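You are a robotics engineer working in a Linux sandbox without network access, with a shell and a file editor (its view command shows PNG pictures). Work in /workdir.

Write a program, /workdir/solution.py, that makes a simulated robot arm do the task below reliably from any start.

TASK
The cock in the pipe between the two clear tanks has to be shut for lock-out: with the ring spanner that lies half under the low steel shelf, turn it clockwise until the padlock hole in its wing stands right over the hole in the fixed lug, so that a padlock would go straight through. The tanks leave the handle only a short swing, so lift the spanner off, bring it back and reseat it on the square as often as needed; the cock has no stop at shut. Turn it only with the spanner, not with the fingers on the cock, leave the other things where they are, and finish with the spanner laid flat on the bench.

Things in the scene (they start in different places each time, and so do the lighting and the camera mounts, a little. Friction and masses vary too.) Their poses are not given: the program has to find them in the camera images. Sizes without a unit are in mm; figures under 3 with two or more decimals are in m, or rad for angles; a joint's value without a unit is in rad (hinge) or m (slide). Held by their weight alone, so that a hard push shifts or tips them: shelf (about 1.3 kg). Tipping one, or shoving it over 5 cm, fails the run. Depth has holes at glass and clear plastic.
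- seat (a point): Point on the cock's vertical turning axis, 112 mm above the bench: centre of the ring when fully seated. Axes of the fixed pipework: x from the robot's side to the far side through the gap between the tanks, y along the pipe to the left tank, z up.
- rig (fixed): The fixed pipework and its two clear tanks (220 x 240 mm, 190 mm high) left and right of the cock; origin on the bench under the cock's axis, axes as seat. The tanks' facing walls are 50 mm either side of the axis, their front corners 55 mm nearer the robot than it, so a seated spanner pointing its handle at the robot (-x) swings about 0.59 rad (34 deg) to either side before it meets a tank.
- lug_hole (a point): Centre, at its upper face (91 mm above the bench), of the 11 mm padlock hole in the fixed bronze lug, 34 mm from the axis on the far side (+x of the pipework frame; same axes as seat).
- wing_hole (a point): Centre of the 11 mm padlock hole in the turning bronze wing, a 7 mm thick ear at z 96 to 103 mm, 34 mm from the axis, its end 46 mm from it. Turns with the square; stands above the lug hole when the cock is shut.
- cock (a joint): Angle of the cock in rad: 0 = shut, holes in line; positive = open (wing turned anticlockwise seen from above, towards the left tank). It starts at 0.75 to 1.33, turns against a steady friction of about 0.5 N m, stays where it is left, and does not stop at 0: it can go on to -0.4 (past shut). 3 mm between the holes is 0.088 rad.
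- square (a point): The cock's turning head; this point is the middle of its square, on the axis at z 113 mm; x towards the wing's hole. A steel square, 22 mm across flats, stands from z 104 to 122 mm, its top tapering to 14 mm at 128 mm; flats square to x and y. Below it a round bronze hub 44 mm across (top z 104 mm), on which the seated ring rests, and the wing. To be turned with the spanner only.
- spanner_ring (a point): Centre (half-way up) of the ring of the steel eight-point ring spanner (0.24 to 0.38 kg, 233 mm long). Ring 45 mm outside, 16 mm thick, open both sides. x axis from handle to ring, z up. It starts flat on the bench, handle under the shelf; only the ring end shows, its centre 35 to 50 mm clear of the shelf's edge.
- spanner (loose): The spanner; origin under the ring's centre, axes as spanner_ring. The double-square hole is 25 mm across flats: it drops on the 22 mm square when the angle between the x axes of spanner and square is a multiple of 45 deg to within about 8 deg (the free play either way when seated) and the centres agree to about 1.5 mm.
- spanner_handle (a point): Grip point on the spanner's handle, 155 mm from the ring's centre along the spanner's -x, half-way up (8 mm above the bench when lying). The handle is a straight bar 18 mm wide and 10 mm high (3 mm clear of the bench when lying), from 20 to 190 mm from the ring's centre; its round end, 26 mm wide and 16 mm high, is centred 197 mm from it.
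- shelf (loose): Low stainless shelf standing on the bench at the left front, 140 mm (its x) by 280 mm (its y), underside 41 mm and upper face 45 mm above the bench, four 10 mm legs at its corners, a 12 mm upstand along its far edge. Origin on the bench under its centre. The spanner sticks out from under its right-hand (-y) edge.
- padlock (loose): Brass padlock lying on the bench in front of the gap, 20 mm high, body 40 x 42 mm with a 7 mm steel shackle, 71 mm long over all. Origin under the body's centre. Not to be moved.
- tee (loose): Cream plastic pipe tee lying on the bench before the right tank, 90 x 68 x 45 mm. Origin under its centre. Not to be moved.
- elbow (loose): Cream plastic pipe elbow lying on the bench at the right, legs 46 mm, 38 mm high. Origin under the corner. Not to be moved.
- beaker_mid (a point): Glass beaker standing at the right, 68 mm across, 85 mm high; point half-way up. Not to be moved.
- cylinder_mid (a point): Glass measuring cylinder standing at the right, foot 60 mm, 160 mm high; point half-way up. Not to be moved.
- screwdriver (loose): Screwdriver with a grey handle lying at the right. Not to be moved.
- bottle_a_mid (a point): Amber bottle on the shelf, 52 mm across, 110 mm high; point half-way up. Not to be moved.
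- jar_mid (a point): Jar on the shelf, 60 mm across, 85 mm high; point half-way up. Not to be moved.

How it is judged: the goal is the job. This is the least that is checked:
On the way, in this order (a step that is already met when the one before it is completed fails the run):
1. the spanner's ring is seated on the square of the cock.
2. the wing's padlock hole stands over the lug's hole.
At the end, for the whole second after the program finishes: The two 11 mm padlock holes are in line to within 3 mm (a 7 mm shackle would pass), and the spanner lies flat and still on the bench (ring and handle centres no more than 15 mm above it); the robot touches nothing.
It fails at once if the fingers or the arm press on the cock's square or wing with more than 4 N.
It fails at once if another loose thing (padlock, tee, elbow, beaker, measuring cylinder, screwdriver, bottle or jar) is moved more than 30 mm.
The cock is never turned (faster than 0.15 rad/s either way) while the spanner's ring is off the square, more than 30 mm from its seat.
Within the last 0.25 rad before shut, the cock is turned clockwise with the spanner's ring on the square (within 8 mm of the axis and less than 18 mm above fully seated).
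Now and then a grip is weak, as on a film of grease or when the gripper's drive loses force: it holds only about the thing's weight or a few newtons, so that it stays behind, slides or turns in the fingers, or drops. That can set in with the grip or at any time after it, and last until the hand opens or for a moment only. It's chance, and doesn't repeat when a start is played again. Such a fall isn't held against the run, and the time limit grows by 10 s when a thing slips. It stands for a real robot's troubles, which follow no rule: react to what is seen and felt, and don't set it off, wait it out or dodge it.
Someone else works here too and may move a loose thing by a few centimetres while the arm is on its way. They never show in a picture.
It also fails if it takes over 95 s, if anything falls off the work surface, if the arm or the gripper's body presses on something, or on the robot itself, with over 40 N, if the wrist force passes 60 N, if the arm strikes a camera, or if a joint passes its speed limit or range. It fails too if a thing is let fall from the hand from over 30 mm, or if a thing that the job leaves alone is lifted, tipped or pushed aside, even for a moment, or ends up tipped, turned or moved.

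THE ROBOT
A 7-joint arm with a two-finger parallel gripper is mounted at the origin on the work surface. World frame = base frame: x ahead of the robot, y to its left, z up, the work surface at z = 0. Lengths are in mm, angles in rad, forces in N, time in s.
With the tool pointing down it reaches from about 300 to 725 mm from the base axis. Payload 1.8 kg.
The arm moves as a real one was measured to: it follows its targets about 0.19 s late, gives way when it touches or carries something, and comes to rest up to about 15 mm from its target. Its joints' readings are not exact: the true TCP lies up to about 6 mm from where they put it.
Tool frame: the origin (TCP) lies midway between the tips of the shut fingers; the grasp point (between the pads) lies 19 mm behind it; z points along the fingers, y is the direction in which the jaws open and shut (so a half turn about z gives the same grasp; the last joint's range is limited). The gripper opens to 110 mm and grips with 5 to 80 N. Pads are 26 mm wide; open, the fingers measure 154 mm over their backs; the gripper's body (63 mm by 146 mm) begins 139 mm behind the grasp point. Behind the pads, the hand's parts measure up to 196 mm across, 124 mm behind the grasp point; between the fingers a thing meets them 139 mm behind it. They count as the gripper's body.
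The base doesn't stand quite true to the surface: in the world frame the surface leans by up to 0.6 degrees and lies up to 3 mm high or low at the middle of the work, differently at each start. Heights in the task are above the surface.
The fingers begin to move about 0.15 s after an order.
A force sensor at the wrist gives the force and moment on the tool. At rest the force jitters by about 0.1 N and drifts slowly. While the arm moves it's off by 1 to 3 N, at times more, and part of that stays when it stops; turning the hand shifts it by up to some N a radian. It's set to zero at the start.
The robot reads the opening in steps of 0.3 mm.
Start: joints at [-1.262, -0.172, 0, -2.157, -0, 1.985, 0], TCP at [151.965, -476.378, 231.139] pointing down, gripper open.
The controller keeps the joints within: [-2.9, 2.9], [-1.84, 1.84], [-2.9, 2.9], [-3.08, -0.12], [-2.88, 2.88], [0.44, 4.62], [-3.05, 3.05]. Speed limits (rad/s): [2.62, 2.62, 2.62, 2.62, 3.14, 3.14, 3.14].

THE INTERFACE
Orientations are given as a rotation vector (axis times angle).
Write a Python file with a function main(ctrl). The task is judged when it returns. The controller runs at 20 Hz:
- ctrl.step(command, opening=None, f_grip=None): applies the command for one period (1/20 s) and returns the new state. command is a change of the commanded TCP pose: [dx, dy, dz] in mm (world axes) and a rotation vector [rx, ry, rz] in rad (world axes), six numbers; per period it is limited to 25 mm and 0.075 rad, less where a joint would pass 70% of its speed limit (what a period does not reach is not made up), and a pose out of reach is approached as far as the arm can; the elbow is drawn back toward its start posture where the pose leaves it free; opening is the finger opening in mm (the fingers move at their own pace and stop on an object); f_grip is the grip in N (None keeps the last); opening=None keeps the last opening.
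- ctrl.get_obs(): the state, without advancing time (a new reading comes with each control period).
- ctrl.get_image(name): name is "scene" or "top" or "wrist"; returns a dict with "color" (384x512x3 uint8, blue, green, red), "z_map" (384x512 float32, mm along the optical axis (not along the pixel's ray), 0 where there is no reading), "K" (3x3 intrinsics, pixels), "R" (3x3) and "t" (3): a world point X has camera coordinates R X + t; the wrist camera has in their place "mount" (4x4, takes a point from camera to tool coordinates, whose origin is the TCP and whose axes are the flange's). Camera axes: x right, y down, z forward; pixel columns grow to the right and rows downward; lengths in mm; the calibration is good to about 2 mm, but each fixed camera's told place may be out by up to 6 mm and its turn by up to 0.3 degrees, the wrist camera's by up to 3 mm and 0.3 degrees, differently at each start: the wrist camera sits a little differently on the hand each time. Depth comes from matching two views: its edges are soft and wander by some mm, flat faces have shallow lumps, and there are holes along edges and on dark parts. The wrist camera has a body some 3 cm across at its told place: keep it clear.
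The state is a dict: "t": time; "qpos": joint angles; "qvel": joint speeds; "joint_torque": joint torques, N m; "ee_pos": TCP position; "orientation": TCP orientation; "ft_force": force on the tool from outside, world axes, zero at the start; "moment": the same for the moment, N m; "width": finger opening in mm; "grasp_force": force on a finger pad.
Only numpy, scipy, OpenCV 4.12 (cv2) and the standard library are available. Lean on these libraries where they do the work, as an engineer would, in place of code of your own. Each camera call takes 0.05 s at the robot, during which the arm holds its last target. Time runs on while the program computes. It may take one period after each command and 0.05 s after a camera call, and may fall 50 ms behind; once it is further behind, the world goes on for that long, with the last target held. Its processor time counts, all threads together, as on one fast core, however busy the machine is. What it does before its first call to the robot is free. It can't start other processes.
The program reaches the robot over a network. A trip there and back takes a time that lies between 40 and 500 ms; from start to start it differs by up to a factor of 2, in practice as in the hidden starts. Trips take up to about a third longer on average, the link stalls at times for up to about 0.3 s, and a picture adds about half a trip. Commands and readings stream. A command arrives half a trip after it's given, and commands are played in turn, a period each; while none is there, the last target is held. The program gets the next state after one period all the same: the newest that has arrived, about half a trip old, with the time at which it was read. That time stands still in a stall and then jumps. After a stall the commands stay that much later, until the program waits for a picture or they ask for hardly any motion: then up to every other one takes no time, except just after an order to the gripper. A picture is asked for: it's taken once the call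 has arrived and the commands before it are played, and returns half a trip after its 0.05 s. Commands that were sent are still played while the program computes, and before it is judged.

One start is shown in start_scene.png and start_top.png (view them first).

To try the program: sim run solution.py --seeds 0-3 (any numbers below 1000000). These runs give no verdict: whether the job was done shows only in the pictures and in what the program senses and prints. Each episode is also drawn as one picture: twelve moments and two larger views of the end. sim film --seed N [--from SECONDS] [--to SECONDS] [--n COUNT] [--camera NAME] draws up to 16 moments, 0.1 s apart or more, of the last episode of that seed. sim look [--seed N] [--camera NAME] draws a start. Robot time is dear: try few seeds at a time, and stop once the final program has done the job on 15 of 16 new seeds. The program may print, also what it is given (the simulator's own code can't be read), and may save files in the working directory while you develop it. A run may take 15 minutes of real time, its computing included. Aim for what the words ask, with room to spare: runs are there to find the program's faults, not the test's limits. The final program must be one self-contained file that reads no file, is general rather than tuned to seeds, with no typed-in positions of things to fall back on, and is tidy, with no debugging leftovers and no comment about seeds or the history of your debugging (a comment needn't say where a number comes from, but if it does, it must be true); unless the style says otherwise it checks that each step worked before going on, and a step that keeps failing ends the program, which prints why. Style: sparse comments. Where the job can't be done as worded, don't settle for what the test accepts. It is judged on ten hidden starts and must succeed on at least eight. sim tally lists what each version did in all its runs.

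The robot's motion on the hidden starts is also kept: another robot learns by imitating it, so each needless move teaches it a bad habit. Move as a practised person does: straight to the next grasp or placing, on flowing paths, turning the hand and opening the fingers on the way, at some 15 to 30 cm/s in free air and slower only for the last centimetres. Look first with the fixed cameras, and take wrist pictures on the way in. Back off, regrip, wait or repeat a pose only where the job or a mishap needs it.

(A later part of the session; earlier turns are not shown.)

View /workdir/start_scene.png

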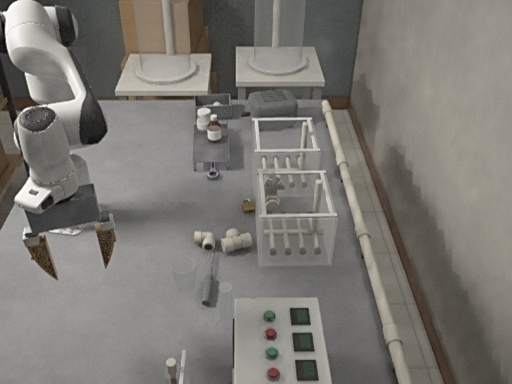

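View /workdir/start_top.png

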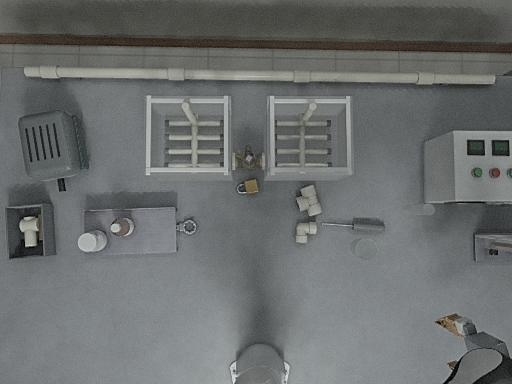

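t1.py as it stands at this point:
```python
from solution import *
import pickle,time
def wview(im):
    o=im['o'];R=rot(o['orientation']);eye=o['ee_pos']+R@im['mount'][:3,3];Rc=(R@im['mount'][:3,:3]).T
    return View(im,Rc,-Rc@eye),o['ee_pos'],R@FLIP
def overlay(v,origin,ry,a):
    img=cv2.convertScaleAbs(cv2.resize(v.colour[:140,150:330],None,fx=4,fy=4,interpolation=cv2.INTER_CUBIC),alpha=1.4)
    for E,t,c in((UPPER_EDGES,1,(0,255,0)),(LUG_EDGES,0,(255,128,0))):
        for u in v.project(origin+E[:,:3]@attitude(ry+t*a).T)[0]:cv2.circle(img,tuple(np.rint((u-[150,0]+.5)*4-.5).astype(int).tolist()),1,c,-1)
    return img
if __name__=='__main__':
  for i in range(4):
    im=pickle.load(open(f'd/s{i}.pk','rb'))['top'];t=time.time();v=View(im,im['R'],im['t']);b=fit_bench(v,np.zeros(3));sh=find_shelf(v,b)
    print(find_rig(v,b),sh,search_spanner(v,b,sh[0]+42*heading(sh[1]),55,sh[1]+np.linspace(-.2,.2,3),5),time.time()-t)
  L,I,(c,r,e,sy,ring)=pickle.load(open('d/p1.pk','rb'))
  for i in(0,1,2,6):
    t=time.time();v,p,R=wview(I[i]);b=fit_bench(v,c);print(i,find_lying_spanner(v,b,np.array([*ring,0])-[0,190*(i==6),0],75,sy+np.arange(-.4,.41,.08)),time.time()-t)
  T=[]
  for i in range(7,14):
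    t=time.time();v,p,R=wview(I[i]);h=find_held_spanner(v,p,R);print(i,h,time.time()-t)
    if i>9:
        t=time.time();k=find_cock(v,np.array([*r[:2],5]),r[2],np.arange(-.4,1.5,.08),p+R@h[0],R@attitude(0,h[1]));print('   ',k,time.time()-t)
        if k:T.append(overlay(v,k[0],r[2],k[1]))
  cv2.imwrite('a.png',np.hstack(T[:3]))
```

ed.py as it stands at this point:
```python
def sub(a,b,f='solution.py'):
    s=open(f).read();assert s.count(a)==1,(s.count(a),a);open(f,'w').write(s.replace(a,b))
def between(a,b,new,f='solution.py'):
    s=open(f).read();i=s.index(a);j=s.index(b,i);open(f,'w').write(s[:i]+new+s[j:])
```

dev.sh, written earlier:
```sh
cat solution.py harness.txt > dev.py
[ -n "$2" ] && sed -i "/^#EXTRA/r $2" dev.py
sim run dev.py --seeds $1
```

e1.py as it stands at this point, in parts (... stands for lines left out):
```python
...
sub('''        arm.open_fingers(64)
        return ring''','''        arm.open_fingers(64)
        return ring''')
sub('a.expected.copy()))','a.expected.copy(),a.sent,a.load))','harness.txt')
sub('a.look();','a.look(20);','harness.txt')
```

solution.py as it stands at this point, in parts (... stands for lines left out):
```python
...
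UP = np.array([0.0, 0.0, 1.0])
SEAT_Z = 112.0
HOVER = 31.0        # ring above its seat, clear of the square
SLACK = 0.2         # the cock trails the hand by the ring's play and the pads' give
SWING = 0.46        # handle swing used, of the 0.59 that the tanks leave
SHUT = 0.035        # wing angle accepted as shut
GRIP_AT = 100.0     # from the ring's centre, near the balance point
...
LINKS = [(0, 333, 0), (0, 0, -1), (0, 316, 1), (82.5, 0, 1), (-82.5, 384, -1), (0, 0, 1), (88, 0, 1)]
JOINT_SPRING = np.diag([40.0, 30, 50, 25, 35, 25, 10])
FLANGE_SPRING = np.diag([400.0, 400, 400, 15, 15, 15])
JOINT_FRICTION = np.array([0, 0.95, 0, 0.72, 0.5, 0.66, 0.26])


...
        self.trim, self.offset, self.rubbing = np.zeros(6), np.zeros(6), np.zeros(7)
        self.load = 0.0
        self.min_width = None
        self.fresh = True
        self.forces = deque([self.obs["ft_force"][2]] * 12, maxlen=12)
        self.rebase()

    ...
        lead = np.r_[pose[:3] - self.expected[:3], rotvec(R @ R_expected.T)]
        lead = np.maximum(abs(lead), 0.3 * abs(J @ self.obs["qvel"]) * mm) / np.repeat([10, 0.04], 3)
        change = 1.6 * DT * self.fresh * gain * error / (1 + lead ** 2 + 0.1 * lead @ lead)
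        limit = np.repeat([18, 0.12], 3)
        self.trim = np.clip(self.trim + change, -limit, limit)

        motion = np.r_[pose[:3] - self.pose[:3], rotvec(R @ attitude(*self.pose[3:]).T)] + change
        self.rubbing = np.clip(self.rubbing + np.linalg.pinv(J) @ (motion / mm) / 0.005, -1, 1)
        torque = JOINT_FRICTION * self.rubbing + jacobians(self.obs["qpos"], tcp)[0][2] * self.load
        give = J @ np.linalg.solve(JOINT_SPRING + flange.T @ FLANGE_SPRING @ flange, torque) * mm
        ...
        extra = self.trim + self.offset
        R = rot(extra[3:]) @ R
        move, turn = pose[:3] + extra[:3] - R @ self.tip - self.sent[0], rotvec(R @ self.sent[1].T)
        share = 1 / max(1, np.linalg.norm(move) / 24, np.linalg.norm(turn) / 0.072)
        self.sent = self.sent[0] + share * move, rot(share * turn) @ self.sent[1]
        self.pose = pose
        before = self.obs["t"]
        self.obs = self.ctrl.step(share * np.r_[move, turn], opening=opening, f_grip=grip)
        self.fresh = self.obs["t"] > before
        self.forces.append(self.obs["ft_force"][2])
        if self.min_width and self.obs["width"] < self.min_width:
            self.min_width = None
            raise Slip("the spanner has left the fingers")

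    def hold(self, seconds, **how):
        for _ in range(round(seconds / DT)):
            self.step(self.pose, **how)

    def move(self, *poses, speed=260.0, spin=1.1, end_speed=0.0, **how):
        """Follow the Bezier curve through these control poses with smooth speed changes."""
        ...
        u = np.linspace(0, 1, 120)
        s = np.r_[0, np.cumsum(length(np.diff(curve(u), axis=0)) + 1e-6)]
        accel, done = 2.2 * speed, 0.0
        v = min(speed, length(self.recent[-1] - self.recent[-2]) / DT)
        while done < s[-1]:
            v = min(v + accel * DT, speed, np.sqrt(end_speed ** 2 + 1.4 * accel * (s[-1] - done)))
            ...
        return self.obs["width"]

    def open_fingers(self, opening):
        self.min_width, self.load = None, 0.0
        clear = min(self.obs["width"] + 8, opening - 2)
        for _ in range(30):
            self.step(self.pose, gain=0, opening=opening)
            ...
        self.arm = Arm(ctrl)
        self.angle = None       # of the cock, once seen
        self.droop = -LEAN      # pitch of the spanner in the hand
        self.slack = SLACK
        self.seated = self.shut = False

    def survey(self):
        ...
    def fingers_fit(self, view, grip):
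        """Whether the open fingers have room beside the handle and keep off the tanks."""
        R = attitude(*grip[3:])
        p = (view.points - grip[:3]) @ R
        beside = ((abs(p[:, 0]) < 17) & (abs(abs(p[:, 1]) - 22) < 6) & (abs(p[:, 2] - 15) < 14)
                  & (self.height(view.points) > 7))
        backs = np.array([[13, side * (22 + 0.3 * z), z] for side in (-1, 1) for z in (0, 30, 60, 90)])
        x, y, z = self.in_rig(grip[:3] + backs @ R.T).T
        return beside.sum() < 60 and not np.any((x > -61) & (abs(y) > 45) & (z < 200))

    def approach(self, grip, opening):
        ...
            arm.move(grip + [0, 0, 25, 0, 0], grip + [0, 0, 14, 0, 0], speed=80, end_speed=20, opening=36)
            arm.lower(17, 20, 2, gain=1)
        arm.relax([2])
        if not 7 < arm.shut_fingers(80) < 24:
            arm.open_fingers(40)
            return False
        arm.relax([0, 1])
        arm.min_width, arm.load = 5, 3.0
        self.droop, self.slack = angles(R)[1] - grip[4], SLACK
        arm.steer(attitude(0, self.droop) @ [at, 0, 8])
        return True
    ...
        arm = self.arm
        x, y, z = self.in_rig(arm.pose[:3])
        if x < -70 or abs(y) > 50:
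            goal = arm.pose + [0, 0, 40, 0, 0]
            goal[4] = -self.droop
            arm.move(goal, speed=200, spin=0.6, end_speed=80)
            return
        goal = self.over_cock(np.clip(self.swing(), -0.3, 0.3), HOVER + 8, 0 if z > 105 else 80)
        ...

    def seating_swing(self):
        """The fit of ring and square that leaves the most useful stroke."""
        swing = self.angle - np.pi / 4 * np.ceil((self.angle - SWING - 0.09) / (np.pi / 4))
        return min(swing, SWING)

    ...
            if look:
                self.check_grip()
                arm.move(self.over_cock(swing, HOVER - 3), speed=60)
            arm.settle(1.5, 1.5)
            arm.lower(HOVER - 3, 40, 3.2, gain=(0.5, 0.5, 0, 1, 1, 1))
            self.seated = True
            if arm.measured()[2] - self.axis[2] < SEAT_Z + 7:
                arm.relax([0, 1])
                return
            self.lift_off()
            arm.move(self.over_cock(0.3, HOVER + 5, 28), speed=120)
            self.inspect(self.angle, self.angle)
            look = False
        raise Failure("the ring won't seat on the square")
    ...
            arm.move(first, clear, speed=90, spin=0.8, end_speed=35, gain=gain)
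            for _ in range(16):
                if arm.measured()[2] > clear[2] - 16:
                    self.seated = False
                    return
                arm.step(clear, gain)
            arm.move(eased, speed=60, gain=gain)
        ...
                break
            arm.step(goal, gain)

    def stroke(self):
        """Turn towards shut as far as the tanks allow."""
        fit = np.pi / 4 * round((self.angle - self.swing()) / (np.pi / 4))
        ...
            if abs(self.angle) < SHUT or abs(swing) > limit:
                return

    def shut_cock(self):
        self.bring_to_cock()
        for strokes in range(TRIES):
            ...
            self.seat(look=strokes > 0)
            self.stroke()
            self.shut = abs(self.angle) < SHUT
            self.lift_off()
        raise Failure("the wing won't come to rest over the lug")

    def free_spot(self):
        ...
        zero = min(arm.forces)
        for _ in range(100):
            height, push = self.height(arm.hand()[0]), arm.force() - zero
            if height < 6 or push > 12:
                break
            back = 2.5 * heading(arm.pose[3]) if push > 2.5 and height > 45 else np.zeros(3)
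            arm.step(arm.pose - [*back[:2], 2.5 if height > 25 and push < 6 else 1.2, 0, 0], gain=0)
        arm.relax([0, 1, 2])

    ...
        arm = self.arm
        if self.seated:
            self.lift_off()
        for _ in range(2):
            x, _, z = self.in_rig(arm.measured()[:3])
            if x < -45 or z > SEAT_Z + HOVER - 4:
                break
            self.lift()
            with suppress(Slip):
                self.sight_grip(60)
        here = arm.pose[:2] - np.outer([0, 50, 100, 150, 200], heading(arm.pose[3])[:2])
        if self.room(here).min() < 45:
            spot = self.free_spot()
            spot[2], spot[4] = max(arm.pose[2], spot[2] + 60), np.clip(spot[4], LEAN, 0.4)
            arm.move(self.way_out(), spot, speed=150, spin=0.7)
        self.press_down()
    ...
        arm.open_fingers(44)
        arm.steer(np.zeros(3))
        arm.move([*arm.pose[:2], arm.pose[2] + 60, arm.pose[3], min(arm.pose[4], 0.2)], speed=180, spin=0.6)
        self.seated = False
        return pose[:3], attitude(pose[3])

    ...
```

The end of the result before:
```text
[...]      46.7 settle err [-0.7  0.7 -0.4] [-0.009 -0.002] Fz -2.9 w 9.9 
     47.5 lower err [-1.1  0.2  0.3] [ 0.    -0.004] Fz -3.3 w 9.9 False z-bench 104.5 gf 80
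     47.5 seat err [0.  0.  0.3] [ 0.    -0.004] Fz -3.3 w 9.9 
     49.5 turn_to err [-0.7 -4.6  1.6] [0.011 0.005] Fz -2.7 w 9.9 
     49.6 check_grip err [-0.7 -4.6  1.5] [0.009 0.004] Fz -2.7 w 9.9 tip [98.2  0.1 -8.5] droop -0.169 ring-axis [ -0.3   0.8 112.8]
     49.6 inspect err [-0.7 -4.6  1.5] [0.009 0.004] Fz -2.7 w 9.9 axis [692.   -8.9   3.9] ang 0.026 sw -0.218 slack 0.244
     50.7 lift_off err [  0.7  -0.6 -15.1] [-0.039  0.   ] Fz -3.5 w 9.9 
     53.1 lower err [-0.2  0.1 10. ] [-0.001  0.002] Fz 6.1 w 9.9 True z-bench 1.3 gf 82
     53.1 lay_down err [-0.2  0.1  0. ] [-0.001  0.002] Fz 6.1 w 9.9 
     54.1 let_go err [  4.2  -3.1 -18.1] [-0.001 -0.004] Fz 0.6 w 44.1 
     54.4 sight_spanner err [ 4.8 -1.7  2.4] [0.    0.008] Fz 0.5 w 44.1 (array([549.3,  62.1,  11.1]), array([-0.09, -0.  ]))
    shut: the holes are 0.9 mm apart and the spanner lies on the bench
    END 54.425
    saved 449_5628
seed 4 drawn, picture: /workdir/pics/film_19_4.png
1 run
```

```bash
cd /workdir; python3 plot.py 393_5560 >/dev/null; cp b.png c.png; python3 plot.py 449_5628 | cut -c1-220; sim film --seed 4 --from 20 --to 33 --n 16 --camera scene
cat > t4.py <<'E'
from t1 import *
L,I=pickle.load(open('d/r_224_5630.pk','rb'))
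im=[i for i in I if 'fit' in i][1];v,p,R=wview(im);P=(v.points-p)@R
for z in range(15,135,15):
    q=P[(abs(P[:,2]-z)<3)&(abs(P[:,0])<25)&(abs(P[:,1])<80)]
    if len(q):print(z,np.percentile(q[:,1],[.5,99.5]).round(1),np.percentile(q[:,0],[98]).round(1))
ax,ry,a=im['fit'];Q=(v.points-ax)@attitude(ry);rim=Q[(abs(Q[:,2]-193)<5)&(P[:,0]>25)&(Q[:,1]>0)];print(np.percentile(rim[:,0],.3),np.percentile(rim[:,1],1))
f=Q[(abs(P[:,0])<20)&(Q[:,2]<198)&(P[:,2]>10)&(abs(P[:,1])<60)];print('finger max x',np.percentile(f[f[:,1]>50][:,0],99.5))
E
python3 t4.py
```

View /workdir/c.png

View /workdir/b.png

View /workdir/pics/part_2_4.png

```text
4.48 4.2 bench 3.4 v [  7.  -3.  -2. -21. -10.   2.] z prev 50.8 51.8 None
9.21 9.07 bench 1.3 v [  8. -14. -24. -28.  30. -25.] z prev 64.4 60.7 None
11.91 11.79 bench 12.3 v [ 15.  -1. 131.  -9.   5.  -5.] z prev 12.4 25.2 (array([98.02342325, -0.71187955, -8.0511224 ]), np.float64(-0.1661014685031542))
14.78 14.67 bench 4.1 v [ 2. -1.  3.  9. -8.  5.] z prev 136.3 135.7 (array([ 95.89275733,  -0.54430846, -15.13103654]), np.float64(-0.23015439451986916))
19.02 18.9 bench 4.1 v [  2.   3.   1.   7.  -6. -26.] z prev 110.7 110.6 (array([ 93.95387871,  11.17821185, -15.55056558]), np.float64(-0.22610848660380012))
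20.58 20.45 bench 4.3 v [-1.  5.  1. -1.  1. 14.] z prev 141.3 141.2 (array([ 8.54193338e+01,  5.36966623e-02, -4.16458748e+01]), np.float64(-0.46922940241369687))
21.87 21.74 bench 4.8 v [  -7.   -2.    2.  -17. -129.   -2.] z prev 152.4 152.1 (array([ 72.64004465,  -0.25218198, -64.46712688]), np.float64(-0.729396016312683))
22.8 22.69 bench 7.0 v [-19.   8.  20.   1. -33.  -3.] z prev 173.7 177.3 None
30.14 30.02 bench 5.2 v [-3. 17.  5. 54. 33. 16.] z prev 65.9 68.0 None
32.6 32.48 bench 9.4 v [  4.  -5.  95. -40.  65. -16.] z prev 8.3 16.8 (array([119.8206982 ,  -0.75670321, -12.32270215]), np.float64(-0.17327344353638635))
34.83 34.71 bench 5.6 v [  3.   5.   7.  18. -12.   4.] z prev 59.2 62.8 None
37.49 37.22 bench 0.0 v [ 17.   2.  73.   9. -74.   3.] z prev 9.6 36.4 (array([98.6774559 , -1.19159195, -8.09662307]), np.float64(-0.1642438411602699))
39.66 39.54 bench 4.6 v [-3. -4.  8.  3. 27. -6.] z prev 136.9 137.8 (array([98.52298802, -1.07196838, -7.81610204]), np.float64(-0.1618197995851902))
43.97 43.85 bench 3.9 v [  1.   1.   0.   0.  -1. -13.] z prev 110.0 110.0 (array([98.36992546,  5.78149402, -7.78090725]), np.float64(-0.15978587069133132))
46.45 46.32 bench 3.3 v [ 0. 12. -7.  8. 49. 24.] z prev 137.1 135.9 (array([98.51491061,  0.1235838 , -7.75548619]), np.float64(-0.16012371282915686))
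49.63 49.51 bench 3.9 v [  0.   2.  -0.   3.   5. -17.] z prev 109.0 109.0 (array([98.24340028,  5.62193885, -8.54771023]), np.float64(-0.1687746816984781))
54.42 54.31 bench 5.4 v [-3.  4.  6. 16. -8.  4.] z prev 64.1 67.4 None
56.67 56.55 bench 4.2 v [  3.   2.  11.   9. -17.  -0.] z prev 185.1 186.9 None
picture: /workdir/pics/part_2_4.png
15 [-17.9  29.8] [15.4]
30 [-38.5  35.8] [10.8]
45 [-42.4  42.4] [10.8]
60 [-52.7  53.3] [11.]
75 [-52.1  53.6] [11.1]
90 [-45.7  79.9] [24.5]
105 [-50.8  61.7] [11.2]
120 [-51.2  58. ] [12.4]
-54.94531387966915 61.1833028577928
finger max x -66.05499586008413
```

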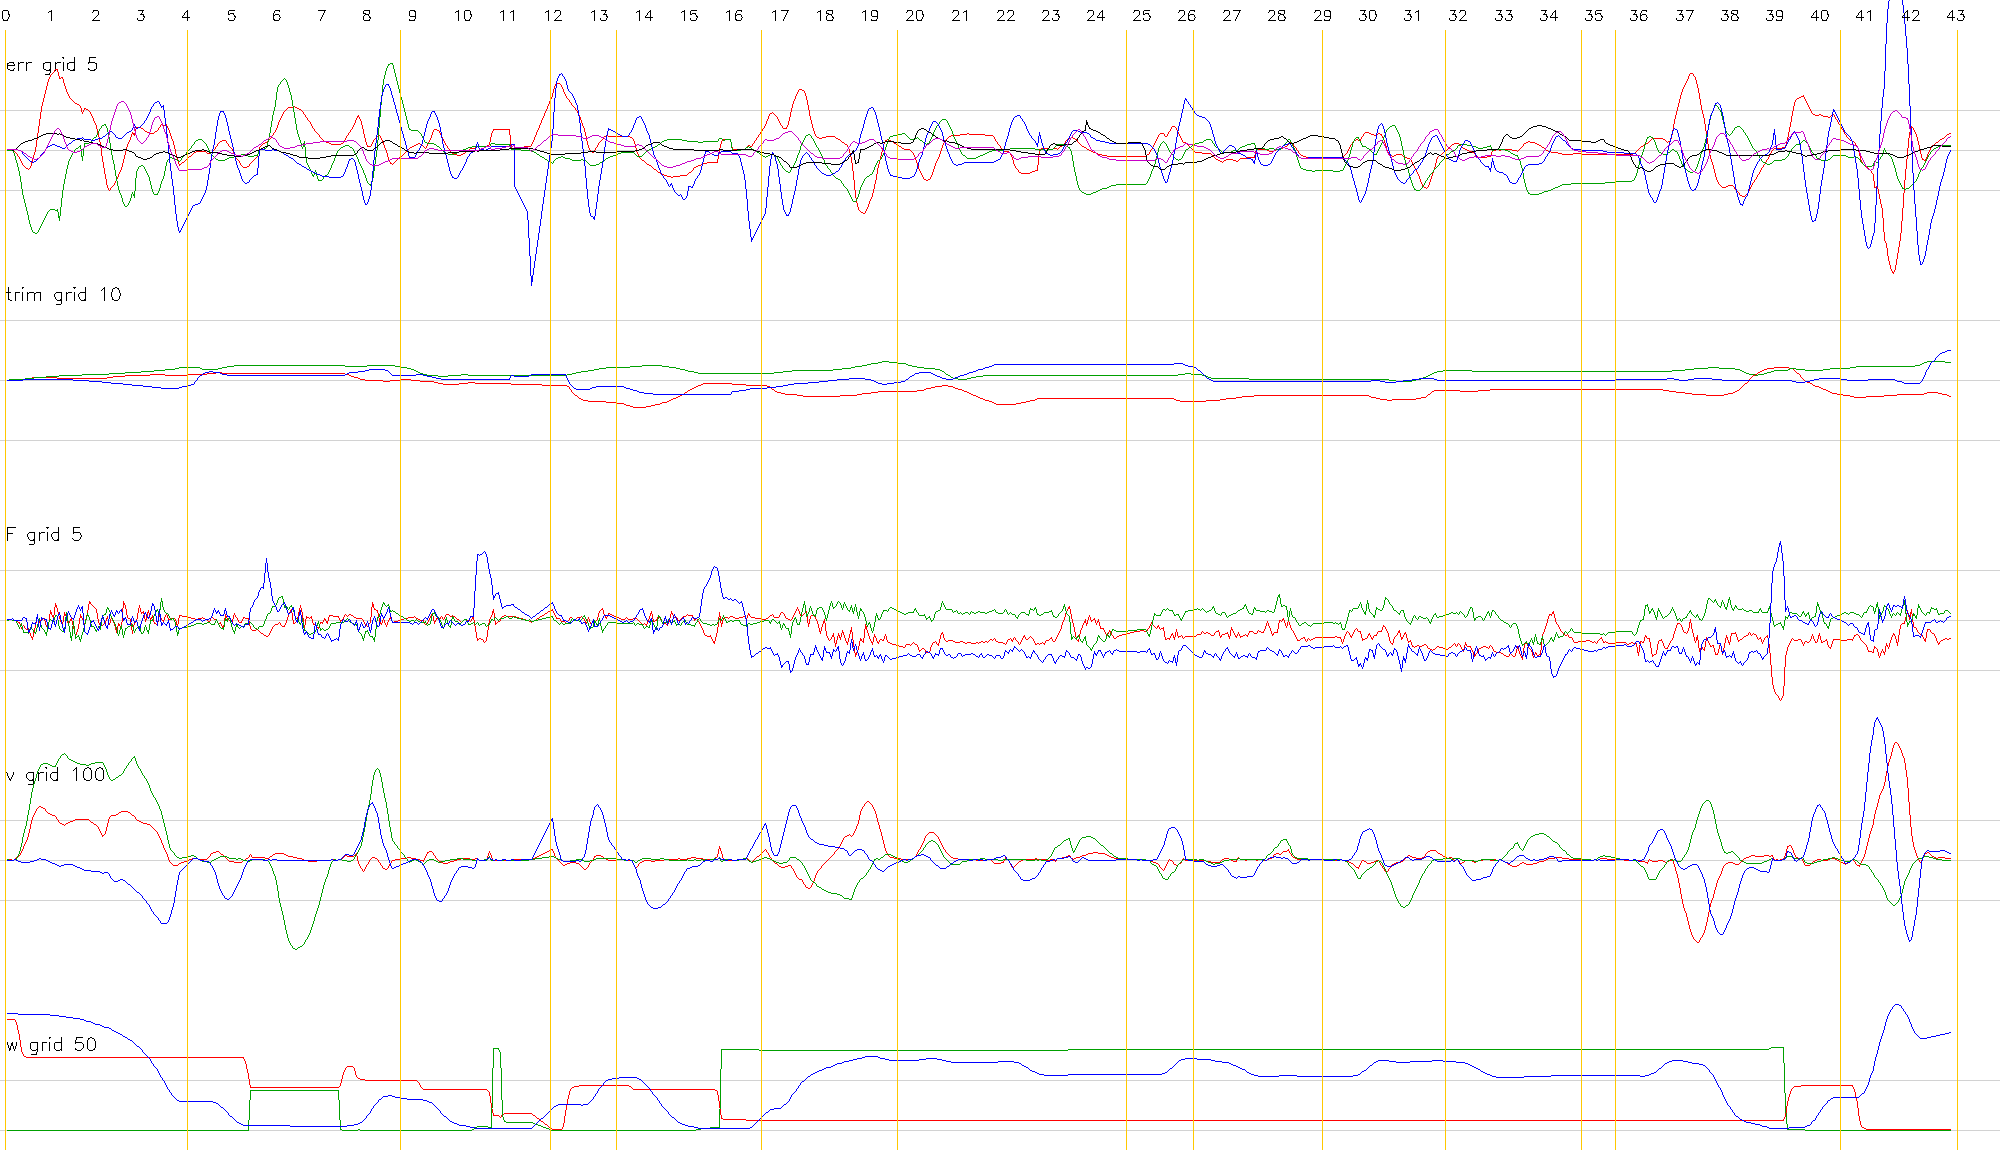

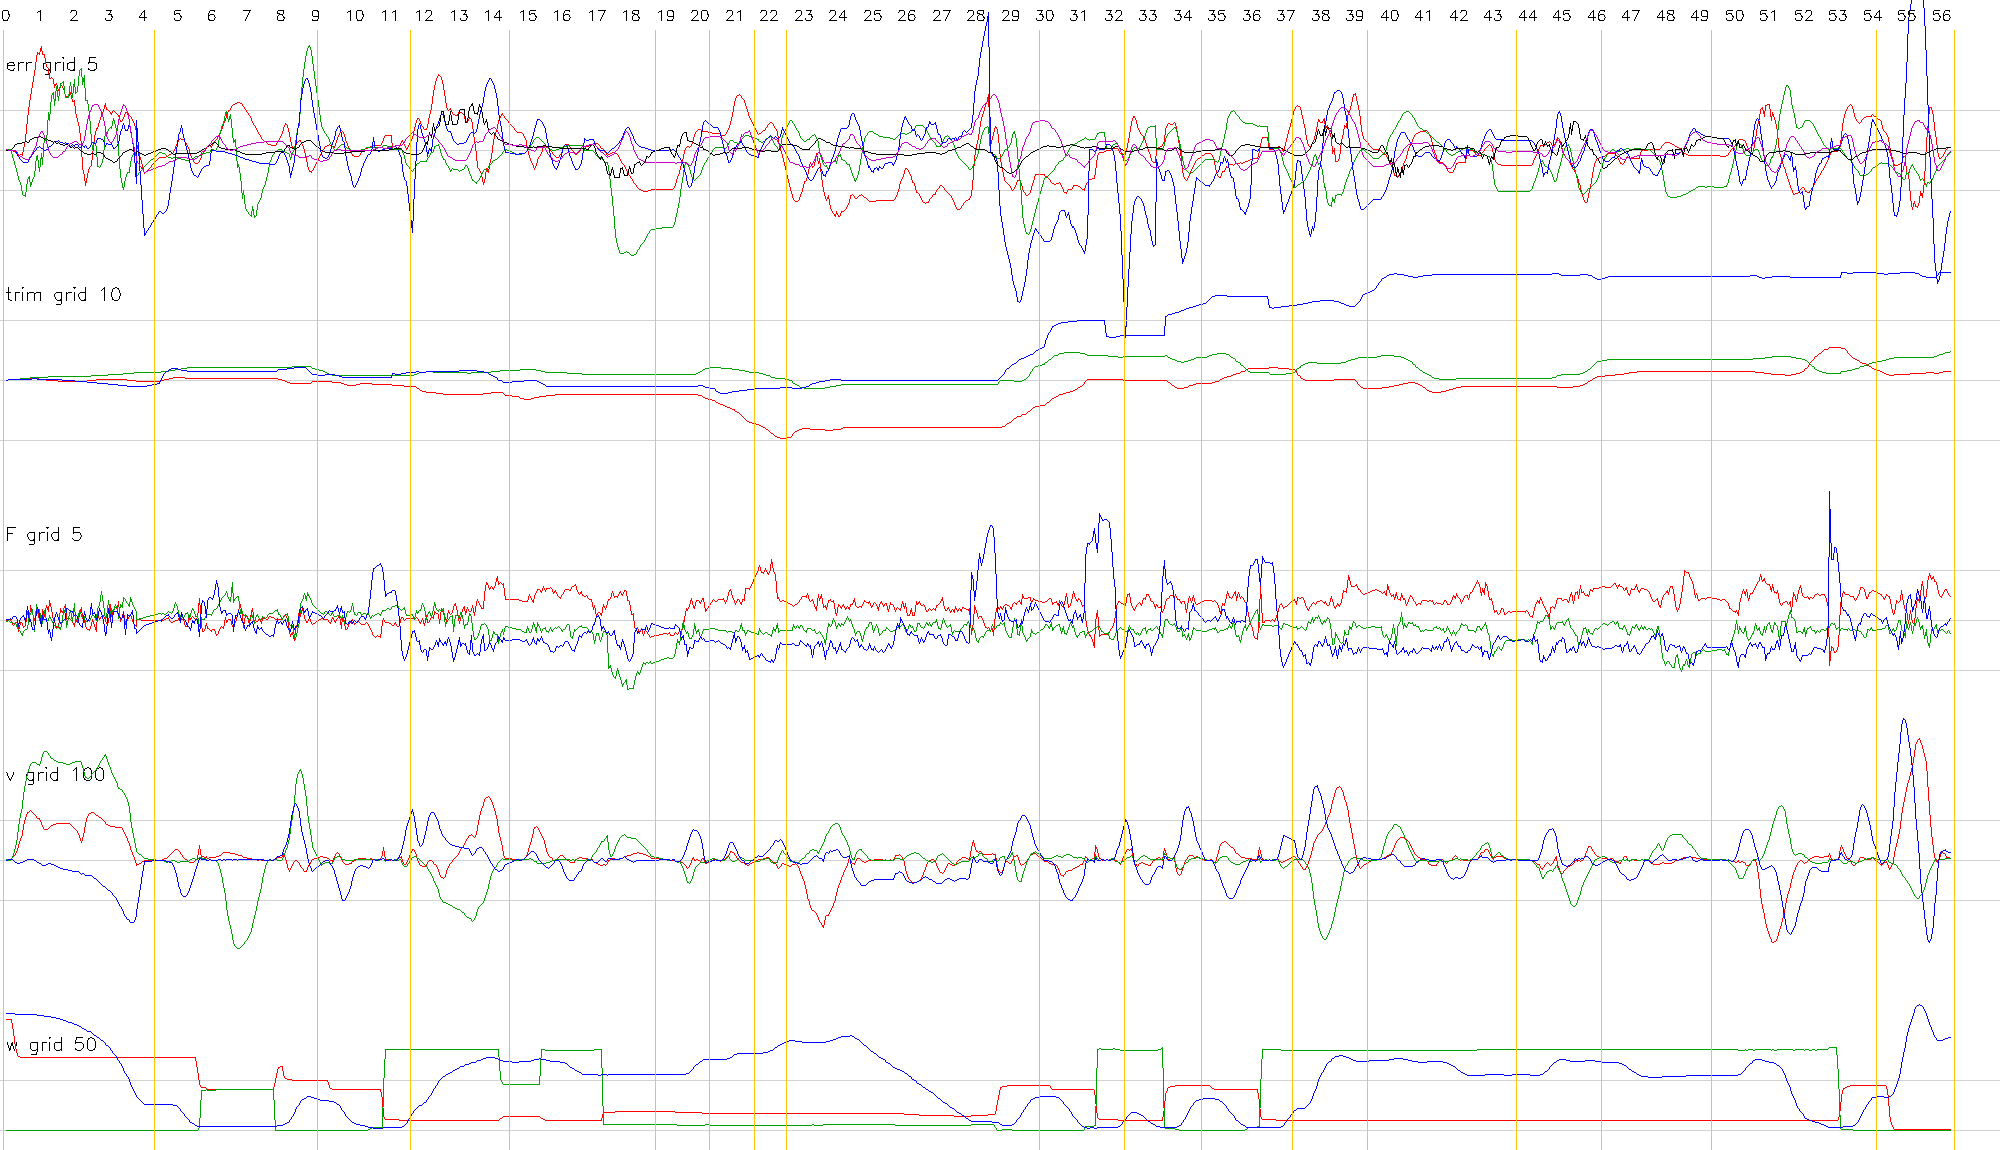

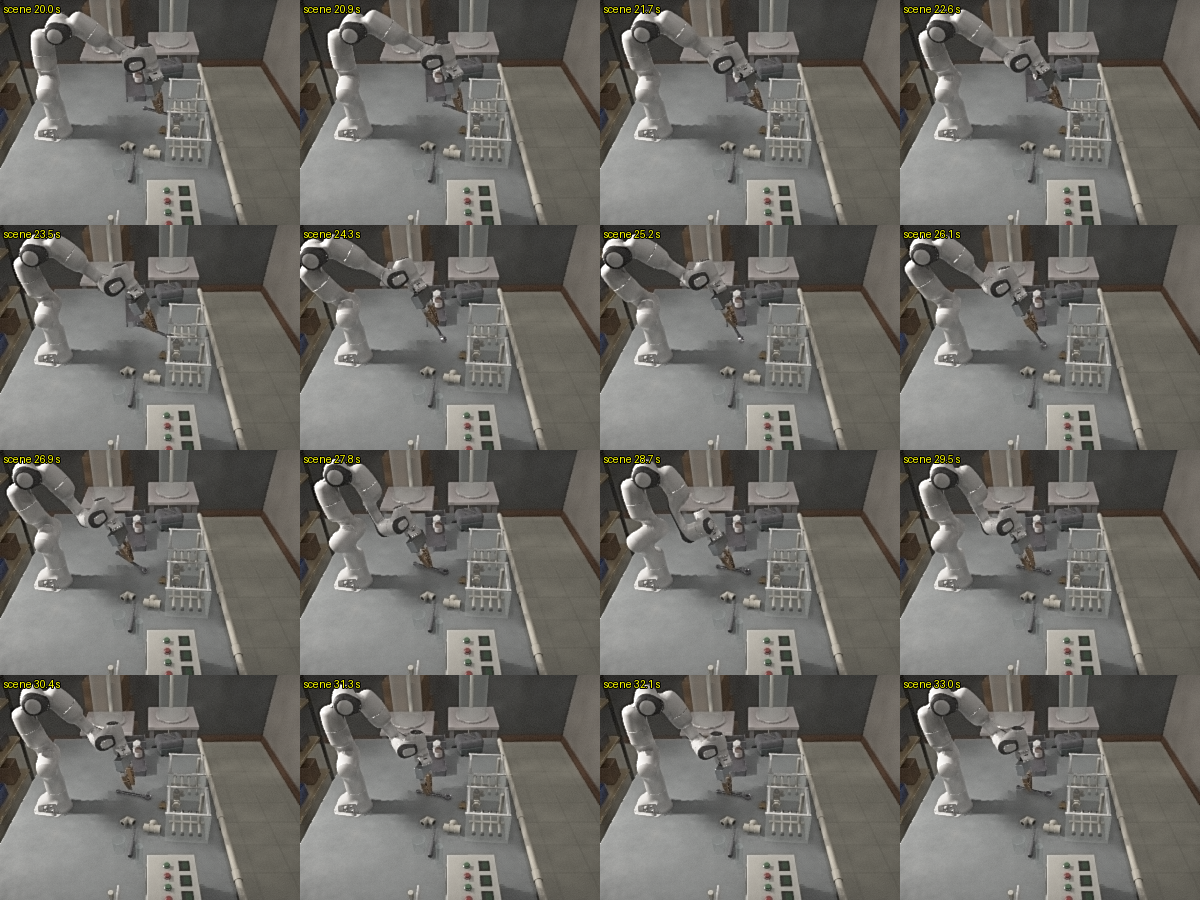

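```bash
cd /workdir; cat > e7.py <<'E'
from ed import *
sub("SLACK = 0.2         # the cock trails the hand by the ring's play and the pads' give\nSWING = 0.46 ","PLAY = 0.165        # the cock trails the spanner by this much when driven\nSWING = 0.47 ")
sub('''        self.slack = SLACK
        self.seated''','''        self.slack_error = 0.0
        self.seated''')
sub("self.droop, self.slack = angles(R)[1] - grip[4], SLACK","self.droop = angles(R)[1] - grip[4]")
between('    def stroke','    def shut_cock','''    def flex(self):
        """How far the spanner turns in the pads under load; more, the more they are squashed."""
        return np.interp(self.arm.obs["width"], [10, 14.6], [0.085, 0.038])

    def stroke(self):
        """Turn towards shut as far as the tanks allow."""
        fit = np.pi / 4 * round((self.angle - self.swing()) / (np.pi / 4))
        slack, limit = PLAY + self.flex() + self.slack_error, SWING + self.flex()
        for _ in range(TRIES):
            way = np.sign(self.angle)
            swing = way * (0.006 - slack) - fit
            self.turn_to(np.clip(swing, -limit, limit))
            expected = self.swing() + fit + way * slack
            self.inspect(expected - 0.15, expected + 0.15)
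            slack = way * (self.angle - self.swing() - fit)
            if not 0.05 < slack < 0.4:
                raise Slip("the cock does not follow the hand")
            self.slack_error = np.clip(slack - PLAY - self.flex(), -0.015, 0.015)
            if abs(self.angle) < SHUT or abs(swing) > limit:
                return

''')
sub("self.angle - SWING - 0.09","self.angle - SWING - 0.12")
sub("arm.settle(1.5, 1.5)","arm.settle(2.0, 0.9)")
sub("np.repeat([18, 0.12], 3)","np.repeat([25, 0.12], 3)")
sub('''        share = 1 / max(1, np.linalg.norm(move) / 24, np.linalg.norm(turn) / 0.072)
''','''        share = 1 / max(1, np.linalg.norm(move) / 24, np.linalg.norm(turn) / 0.072,
                        abs(inverse @ np.r_[move, turn]).max() / (MAX_JOINT_SPEED * DT))
''')
sub("np.linalg.pinv(J) @ (motion / mm) / 0.005","inverse @ motion / 0.005")
sub('''        motion = np.r_[''','''        inverse = np.linalg.pinv(J) / mm
        motion = np.r_[''')
sub("JOINT_FRICTION = np","MAX_JOINT_SPEED = 1.4\nJOINT_FRICTION = np")
sub('''        self.pose = pose
        before''','''        self.pace, self.pose = pose - self.pose, pose
        before''')
sub("length(self.recent[-1] - self.recent[-2])","length(self.pace)")
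sub("        self.fresh = True\n","        self.mind_force = False\n        self.weak = 0\n        self.fresh = True\n        self.pace = np.zeros(5)\n")
sub('''            raise Slip("the spanner has left the fingers")
''','''            raise Slip("the spanner has left the fingers")
        self.weak = self.weak + 1 if self.obs["grasp_force"] < WEAK else 0
        if self.min_width and self.mind_force and self.weak > 3:
            self.mind_force = False
            raise Slip("the grip has gone weak")
''')
sub("TRIES = 4\n","WEAK = 20.0         # N; a grip below this can't keep the spanner level\nTRIES = 4\n")
sub("self.min_width, self.load = None, 0.0\n        clear","self.min_width, self.mind_force, self.load = None, False, 0.0\n        clear")
sub('''        if not 7 < arm.shut_fingers(80) < 24:
            arm.open_fingers(40)
            return False
''','''        for _ in range(2):
            width = arm.shut_fingers(80)
            if 7 < width < 24 and arm.obs["grasp_force"] > WEAK:
                break
            print("no firm grip on the handle")
            arm.open_fingers(40)
            if width <= 7:
                return False
        else:
            return False
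''')
sub("arm.min_width, arm.load = 5, 3.0","arm.min_width, arm.mind_force, arm.load = 5, True, 3.0")
sub('''            self.seated = True
''','''            self.seated, arm.mind_force = True, False
''')
sub('''                    self.seated = False
                    return''','''                    self.seated, arm.mind_force = False, True
                    return''')
sub('''            self.lift_off()
        for _ in range(2):''','''            self.lift_off()
        arm.mind_force = False
        for _ in range(2):''')
sub("goal = arm.pose + [0, 0, 40, 0, 0]","goal = arm.pose + [0, 0, 60, 0, 0]")
sub("speed=200, spin=0.6, end_speed=80","speed=200, spin=0.6, end_speed=130")
sub('''        p = (view.points - grip[:3]) @ R
        beside = ((abs(p[:, 0]) < 17) & (abs(abs(p[:, 1]) - 22) < 6) & (abs(p[:, 2] - 15) < 14)
                  & (self.height(view.points) > 7))
        backs = np.array([[13, side * (22 + 0.3 * z), z] for side in (-1, 1) for z in (0, 30, 60, 90)])''','''        steps = cv2.morphologyEx(view.depth, cv2.MORPH_GRADIENT, np.ones((3, 3)))
        points = view.grid[view.valid & (steps < 5)]
        p = (points[self.height(points) > 7] - grip[:3]) @ R
        beside = (abs(p[:, 0]) < 17) & (abs(abs(p[:, 1]) - 24) < 7) & (abs(p[:, 2] - 15) < 14)
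        backs = np.array([[12, side * y, z] for side in (-1, 1) for y, z in ((22, 0), (64, 60), (64, 90))])''')
sub("(x > -61) & (abs(y) > 45)","(x > -59) & (abs(y) > 46)")
sub('''            if height < 6 or push > 12:''','''            if height < 5 or push > (4 if height < 16 else 12):''')
sub("2.5 if height > 25 and push < 6 else 1.2","3.5 if height > 40 and push < 6 else 1.5")
sub("np.clip(spot[4], LEAN, 0.4)","LEAN")
sub("print(f\"{arm.obs['t']:5.1f} {name} raised {e!r}\")","print(f\"{arm.obs['t']:5.1f} {name} raised {e!r} tip {arm.tip.round(1)} gf {arm.obs['grasp_force']:.0f}\")",'harness.txt')
E
python3 e7.py; sh dev.sh 8-11 > log.txt; grep -vE 'clearance|grip_handle|settle err| seat err|lay_down err|lift err' log.txt
```

```text
seed 8: ran (35.35 s, 0.89 s of it while the program computed)
  peaks (forces smoothed over 0.04 s; joint_speed as a share of its limit): {'wrist_N': 8.53, 'joint_speed': 0.52}
  printed:
      4.7 sight_spanner err [ 2.3  2.2 -7.7] [-0.008 -0.014] Fz -1.3 w 72.1 (array([421.9, 236.7,  11.9]), array([-1.687, -0.001]))
      6.2 shut_fingers err [-0.7  0.2 -5. ] [-0.     0.002] Fz 3.9 w 42.0 42.048 z-bench 1.0 gf 40
      8.1 drag_out err [ 1.5  2.5 -1.8] [-0.003  0.004] Fz 0.3 w 56.4 
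      9.4 sight_spanner err [-0.1  4.6 -1.7] [ 0.003 -0.006] Fz 0.4 w 49.9 (array([403.8,  55.9,  11.4]), array([-1.701, -0.   ]))
     11.2 lower err [0.3 0.3 7. ] [-0.001  0.001] Fz 7.2 w 40.0 True z-bench -2.0 gf 4
     11.7 shut_fingers err [2.1 0.6 0.4] [-0.     0.001] Fz 2.7 w 14.6 14.6 z-bench -1.7 gf 82
     12.4 check_grip err [  3.3  -2.6 -16.8] [-0.003  0.013] Fz -2.9 w 9.9 tip [ 97.2  -0.5 -12.6] droop -0.226 ring-axis [-242.7  -19.2   29.6]
     15.6 check_grip err [ 1.4  3.4 -1.4] [ 0.005 -0.005] Fz -2.5 w 9.9 tip [ 97.   -0.3 -12.7] droop -0.227 ring-axis [-26.2  -2.5 146.5]
     15.6 inspect err [ 1.4  3.4 -1.4] [ 0.005 -0.005] Fz -2.5 w 9.9 axis [652.9  75.6   4.6] ang 1.275 sw 0.305 slack 0.184
     17.8 lower err [-0.7  0.9  1.2] [ 0.001 -0.002] Fz -2.0 w 9.9 False z-bench 106.0 gf 80
     20.2 turn_to err [-2.  -2.6 -1.6] [ 0.01 -0.01] Fz -0.8 w 9.9 
     20.4 check_grip err [-1.9 -2.5 -1.5] [ 0.007 -0.01 ] Fz -0.8 w 9.9 tip [ 97.2  -0.3 -12.5] droop -0.222 ring-axis [  0.5   4.  111.8]
     20.4 inspect err [-1.9 -2.5 -1.5] [ 0.007 -0.01 ] Fz -0.8 w 9.9 axis [652.9  75.6   4.6] ang 0.477 sw -0.548 slack 0.240
     21.4 lift_off err [  1.8   1.6 -15.9] [-0.043 -0.007] Fz -2.7 w 9.9 
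     23.3 check_grip err [ 0.2  0.7 -2.2] [-0.002 -0.004] Fz -2.3 w 9.9 tip [ 97.3   0.6 -12.8] droop -0.226 ring-axis [ -0.    0.5 139.2]
     24.3 lower err [-0.8  1.1  0.4] [ 0.001 -0.002] Fz -2.0 w 9.9 False z-bench 104.2 gf 80
     26.2 turn_to err [-0.2 -3.5  1.3] [0.012 0.008] Fz -2.8 w 9.9 
     26.4 check_grip err [-0.2 -3.5  1.1] [0.007 0.006] Fz -2.8 w 9.9 tip [ 96.6   0.6 -14. ] droop -0.237 ring-axis [ -0.5   3.4 111.8]
     26.4 inspect err [-0.2 -3.5  1.1] [0.007 0.006] Fz -2.8 w 9.9 axis [652.9  75.6   4.6] ang 0.026 sw -0.227 slack 0.253
     27.4 lift_off err [  0.6  -0.8 -15.1] [-0.037  0.001] Fz -2.6 w 9.9 
     30.0 lower err [ 3.9  2.4 12.4] [0.001 0.006] Fz 5.3 w 9.9 True z-bench -0.6 gf 81
     31.1 let_go err [ -1.   -5.6 -19.2] [ 0.001 -0.003] Fz 0.8 w 44.1 
     31.4 sight_spanner err [ 1.6 -2.   2.3] [0.003 0.006] Fz 1.6 w 44.1 (array([522.6, 144. ,  10.9]), array([0.054, 0.002]))
    shut: the holes are 0.9 mm apart and the spanner lies on the bench
    END 31.45
    saved 94_5559
seed 9: ran (34.48 s, 0.78 s of it while the program computed)
  peaks (forces smoothed over 0.04 s; joint_speed as a share of its limit): {'wrist_N': 9.38, 'joint_speed': 0.54}
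  printed:
      4.5 sight_spanner err [-0.5 -0.9 -9.5] [-0.004 -0.01 ] Fz -0.9 w 72.1 (array([433. , 262.3,  10.8]), array([-1.726,  0.004]))
      6.0 shut_fingers err [ 0.1 -0.1 -2.1] [-0.002  0.002] Fz 3.8 w 41.8 41.756 z-bench 3.9 gf 40
      7.9 drag_out err [-0.2  0.7 -1. ] [-0.007  0.005] Fz -0.5 w 57.5 
      9.2 sight_spanner err [-0.2  4.1 -0.5] [ 0.    -0.008] Fz -0.7 w 49.9 (array([403.1,  76.1,  11.2]), array([-1.75 ,  0.006]))
     10.9 lower err [0.3 0.2 7.4] [-0.001  0.   ] Fz 5.2 w 40.0 True z-bench -1.6 gf 4
     11.4 shut_fingers err [1.5 0.5 0.4] [-0.     0.001] Fz 3.6 w 14.6 14.6 z-bench -1.2 gf 81
     12.1 check_grip err [  2.   -3.  -17.7] [-0.003  0.014] Fz -3.4 w 14.6 tip [98.8 -1.7 -4.2] droop -0.140 ring-axis [-285.2  120.2   38.7]
     15.5 check_grip err [ 1.4 -1.  -2.8] [ 0.003 -0.011] Fz -2.7 w 14.6 tip [98.3 -1.3 -4.3] droop -0.141 ring-axis [-25.8  -6.  145.3]
     15.5 inspect err [ 1.4 -1.  -2.8] [ 0.003 -0.011] Fz -2.7 w 14.6 axis [686.6 -52.    2.7] ang 1.191 sw 0.303 slack 0.103
     17.4 lower err [-0.7  0.7  1.5] [ 0.001 -0.002] Fz -2.8 w 14.6 False z-bench 103.7 gf 80
     19.7 turn_to err [-0.4  0.4 -0.2] [ 0.011 -0.003] Fz -2.0 w 14.6 
     19.9 check_grip err [-0.4  0.4 -0.2] [ 0.008 -0.003] Fz -2.0 w 14.6 tip [98.5 -1.3 -4.3] droop -0.141 ring-axis [ -0.3   2.2 112.8]
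     19.9 inspect err [-0.4  0.4 -0.2] [ 0.008 -0.003] Fz -2.0 w 14.6 axis [686.6 -52.    2.7] ang 0.495 sw -0.500 slack 0.209
     20.9 lift_off err [  0.4  -0.4 -11.6] [-0.034 -0.003] Fz -2.8 w 14.6 
     22.6 check_grip err [ 0.9 -0.3 -2.8] [-0.009 -0.003] Fz -2.6 w 14.6 tip [98.6 -1.4 -4.3] droop -0.140 ring-axis [  0.8  -1.6 138.7]
     23.6 lower err [-0.6  1.   1. ] [ 0.    -0.002] Fz -1.9 w 14.6 False z-bench 102.1 gf 80
     25.6 turn_to err [ 0. -1. -0.] [ 0.011 -0.002] Fz -2.6 w 14.6 
     25.8 check_grip err [ 0.  -1.  -0.1] [ 0.009 -0.002] Fz -2.6 w 14.6 tip [98.8 -1.4 -3.7] droop -0.134 ring-axis [ -0.3   1.4 112.6]
     25.8 inspect err [ 0.  -1.  -0.1] [ 0.009 -0.002] Fz -2.6 w 14.6 axis [686.6 -52.    2.7] ang 0.014 sw -0.195 slack 0.208
     26.7 lift_off err [ -0.1  -0.8 -12.1] [-0.037  0.   ] Fz -3.4 w 14.6 
     29.3 lower err [ 0.1  0.4 10.8] [-0.002  0.003] Fz 1.0 w 14.6 True z-bench -1.0 gf 81
     30.3 let_go err [  3.1  -1.4 -20.8] [-0.001 -0.01 ] Fz -0.2 w 44.1 
     30.7 sight_spanner err [ 4.6 -1.4  2.9] [0.    0.005] Fz 0.6 w 44.1 (array([549.5,  29.9,   9.9]), array([0.05 , 0.002]))
    shut: the holes are 0.5 mm apart and the spanner lies on the bench
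    END 30.6833
    saved 534_5657
seed 10: ran (34.45 s, 0.78 s of it while the program computed)
  peaks (forces smoothed over 0.04 s; joint_speed as a share of its limit): {'wrist_N': 6.98, 'joint_speed': 0.57}
  printed:
      4.3 sight_spanner err [-2.2 -2.3 -8.1] [-0.003 -0.012] Fz -1.2 w 72.1 (array([439.8, 258.9,  12.6]), array([-1.555, -0.005]))
      5.9 shut_fingers err [-0.8 -0.7 -3. ] [0.003 0.004] Fz 2.6 w 42.0 42.048 z-bench 3.0 gf 40
      7.9 drag_out err [ 0.6  0.8 -2.1] [-0.     0.006] Fz -0.3 w 58.7 
      9.1 sight_spanner err [-1.1  5.4  1.2] [ 0.003 -0.008] Fz -0.3 w 49.9 (array([446.8,  66.4,  10.8]), array([-1.557, -0.003]))
     10.7 lower err [0.3 0.3 7.6] [-0.  0.] Fz 4.6 w 40.0 True z-bench 1.1 gf 3
     11.2 shut_fingers err [1.8 0.7 0.3] [0.001 0.002] Fz 2.4 w 14.6 14.6 z-bench 1.4 gf 82
     11.9 check_grip err [  3.2  -2.4 -16.9] [-0.003  0.012] Fz -4.0 w 14.6 tip [98.5  0.9 -6.7] droop -0.143 ring-axis [-235.1  129.1   30.9]
     14.9 check_grip err [ 3.5 -0.8 -1.9] [ 0.003 -0.   ] Fz -3.1 w 9.3 tip [ 95.5   1.  -21.2] droop -0.263 ring-axis [-23.7  -3.4 132. ]
     14.9 inspect err [ 3.5 -0.8 -1.9] [ 0.003 -0.   ] Fz -3.1 w 9.3 axis [689.2 -64.    2.1] ang 1.069 sw 0.303 slack -0.020
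     17.1 lower err [-1.4  0.5  2.6] [-0.    -0.001] Fz -2.9 w 9.3 False z-bench 110.9 gf 80
     19.2 turn_to err [-0.3 -4.   0.9] [ 0.011 -0.003] Fz -2.3 w 9.3 
     19.4 check_grip err [-0.3 -4.   1. ] [ 0.008 -0.003] Fz -2.3 w 9.3 tip [ 94.2   1.  -22.5] droop -0.272 ring-axis [  2.8   4.3 112.4]
     19.4 inspect err [-0.3 -4.   1. ] [ 0.008 -0.003] Fz -2.3 w 9.3 axis [689.2 -64.    2.1] ang 0.510 sw -0.547 slack 0.272
     20.4 lift_off err [  3.5  -0.1 -15.5] [-0.053 -0.002] Fz -3.8 w 9.3 
     22.2 check_grip err [ 0.5  0.  -2. ] [-0.003 -0.003] Fz -3.2 w 9.3 tip [ 95.6   2.7 -21.2] droop -0.262 ring-axis [  0.5   0.6 140.8]
     23.5 lower err [-0.4  0.7  1.4] [ 0.002 -0.003] Fz -2.8 w 9.3 False z-bench 109.0 gf 80
     25.5 turn_to err [ 0.4 -3.6  2.7] [0.011 0.011] Fz -4.1 w 9.3 
     25.6 check_grip err [ 0.5 -3.6  2.7] [0.008 0.012] Fz -4.1 w 9.3 tip [ 94.6   2.7 -23.2] droop -0.278 ring-axis [  1.8   3.5 112.6]
     25.6 inspect err [ 0.5 -3.6  2.7] [0.008 0.012] Fz -4.1 w 9.3 axis [689.2 -64.    2.1] ang 0.010 sw -0.251 slack 0.261
     26.6 lift_off err [  0.1   0.1 -13.9] [-0.039  0.004] Fz -3.5 w 9.3 
     29.2 lower err [ 4.8  2.6 12.2] [0.001 0.006] Fz 1.6 w 9.3 True z-bench 4.5 gf 80
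     30.3 let_go err [  0.2  -4.6 -16.3] [0.001 0.004] Fz -1.1 w 44.1 
     30.6 sight_spanner err [ 3.3 -2.   4.1] [0.003 0.003] Fz 0.3 w 44.1 (array([571.2,  18.5,   9.9]), array([-0.072, -0.   ]))
    shut: the holes are 0.4 mm apart and the spanner lies on the bench
    END 30.6083
    saved 142_5344
seed 11: ran (34.86 s, 0.82 s of it while the program computed)
  peaks (forces smoothed over 0.04 s; joint_speed as a share of its limit): {'wrist_N': 8.51, 'joint_speed': 0.52}
  printed:
      4.3 sight_spanner err [-2.  -2.1 -8.3] [-0.004 -0.011] Fz -1.1 w 72.1 (array([429.4, 256.8,   6.2]), array([-1.676, -0.001]))
      5.9 shut_fingers err [ 2.1  1.6 -2. ] [0. 0.] Fz 2.3 w 42.0 42.048 z-bench 4.0 gf 40
      7.8 drag_out err [ 1.2  1.3 -1.4] [-0.004  0.005] Fz -0.1 w 56.4 
      9.1 sight_spanner err [ 0.2  4.7 -0.7] [ 0.002 -0.007] Fz 1.0 w 49.9 (array([410.1,  66.7,   5. ]), array([-1.688,  0.001]))
     10.7 lower err [-0.2  0.   7.3] [-0.001  0.001] Fz 3.9 w 40.0 True z-bench 0.8 gf 3
     11.2 shut_fingers err [1.7 0.5 0.4] [-0.001  0.001] Fz 3.1 w 14.6 14.6 z-bench 1.2 gf 81
     11.9 check_grip err [  2.7  -2.7 -17.5] [-0.003  0.013] Fz -3.7 w 14.6 tip [98.2 -2.  -6.3] droop -0.140 ring-axis [-253.1  104.4   34.6]
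     14.9 check_grip err [ 4.1  0.3 -0.9] [0.005 0.001] Fz -2.3 w 14.6 tip [98.  -1.5 -6.4] droop -0.141 ring-axis [-24.1  -1.4 147.3]
     14.9 inspect err [ 4.1  0.3 -0.9] [0.005 0.001] Fz -2.3 w 14.6 axis [672.9 -43.3   0.7] ang 1.362 sw 0.305 slack 0.271
     17.1 lower err [-0.9  0.4  1. ] [ 0.001 -0.003] Fz -2.2 w 14.6 False z-bench 108.9 gf 80
     19.7 turn_to err [-0.2  2.7 -1.3] [ 0.011 -0.007] Fz -1.8 w 14.6 
     19.9 check_grip err [-0.2  2.7 -1.3] [ 0.007 -0.007] Fz -1.8 w 14.6 tip [98.1 -1.5 -6.2] droop -0.139 ring-axis [ -0.3   4.3 111.9]
     19.9 inspect err [-0.2  2.7 -1.3] [ 0.007 -0.007] Fz -1.8 w 14.6 axis [672.9 -43.3   0.7] ang 0.489 sw -0.501 slack 0.204
     20.9 lift_off err [  1.1   2.  -13.7] [-0.037 -0.005] Fz -2.9 w 14.6 
     22.6 check_grip err [ 0.3  0.2 -2.2] [-0.01  -0.002] Fz -2.3 w 14.6 tip [98.4 -1.5 -6.5] droop -0.141 ring-axis [  0.3  -0.5 139.2]
     23.6 lower err [-0.5  1.   0.7] [-0.    -0.002] Fz -2.4 w 14.6 False z-bench 107.7 gf 80
     25.8 turn_to err [-0.5  0.3  0.5] [0.011 0.004] Fz -3.9 w 14.6 
     26.0 check_grip err [-0.5  0.4  0.6] [0.007 0.005] Fz -3.9 w 14.6 tip [98.1 -1.5 -7.3] droop -0.150 ring-axis [ -0.7   3.  111.7]
     26.0 inspect err [-0.5  0.4  0.6] [0.007 0.005] Fz -3.9 w 14.6 axis [672.9 -43.3   0.7] ang 0.007 sw -0.191 slack 0.198
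     27.0 lift_off err [ -1.    0.3 -14.9] [-0.04  0.  ] Fz -2.8 w 14.6 
     29.5 lower err [ 1.  -0.7 11.3] [-0.003  0.003] Fz 2.1 w 14.6 True z-bench 2.2 gf 81
     30.5 let_go err [  1.2  -2.6 -23.1] [-0.002 -0.01 ] Fz -0.1 w 44.1 
     30.9 sight_spanner err [ 2.3 -1.2  2. ] [-0.     0.005] Fz 1.1 w 44.1 (array([547.8,  38.4,   5.7]), array([-0.068,  0.009]))
    shut: the holes are 0.2 mm apart and the spanner lies on the bench
    END 30.9417
    saved 568_5545
seed 8 drawn, picture: /workdir/pics/film_23_8.png
seed 9 drawn, picture: /workdir/pics/film_23_9.png
seed 10 drawn, picture: /workdir/pics/film_23_10.png
seed 11 drawn, picture: /workdir/pics/film_23_11.png
4 run
```

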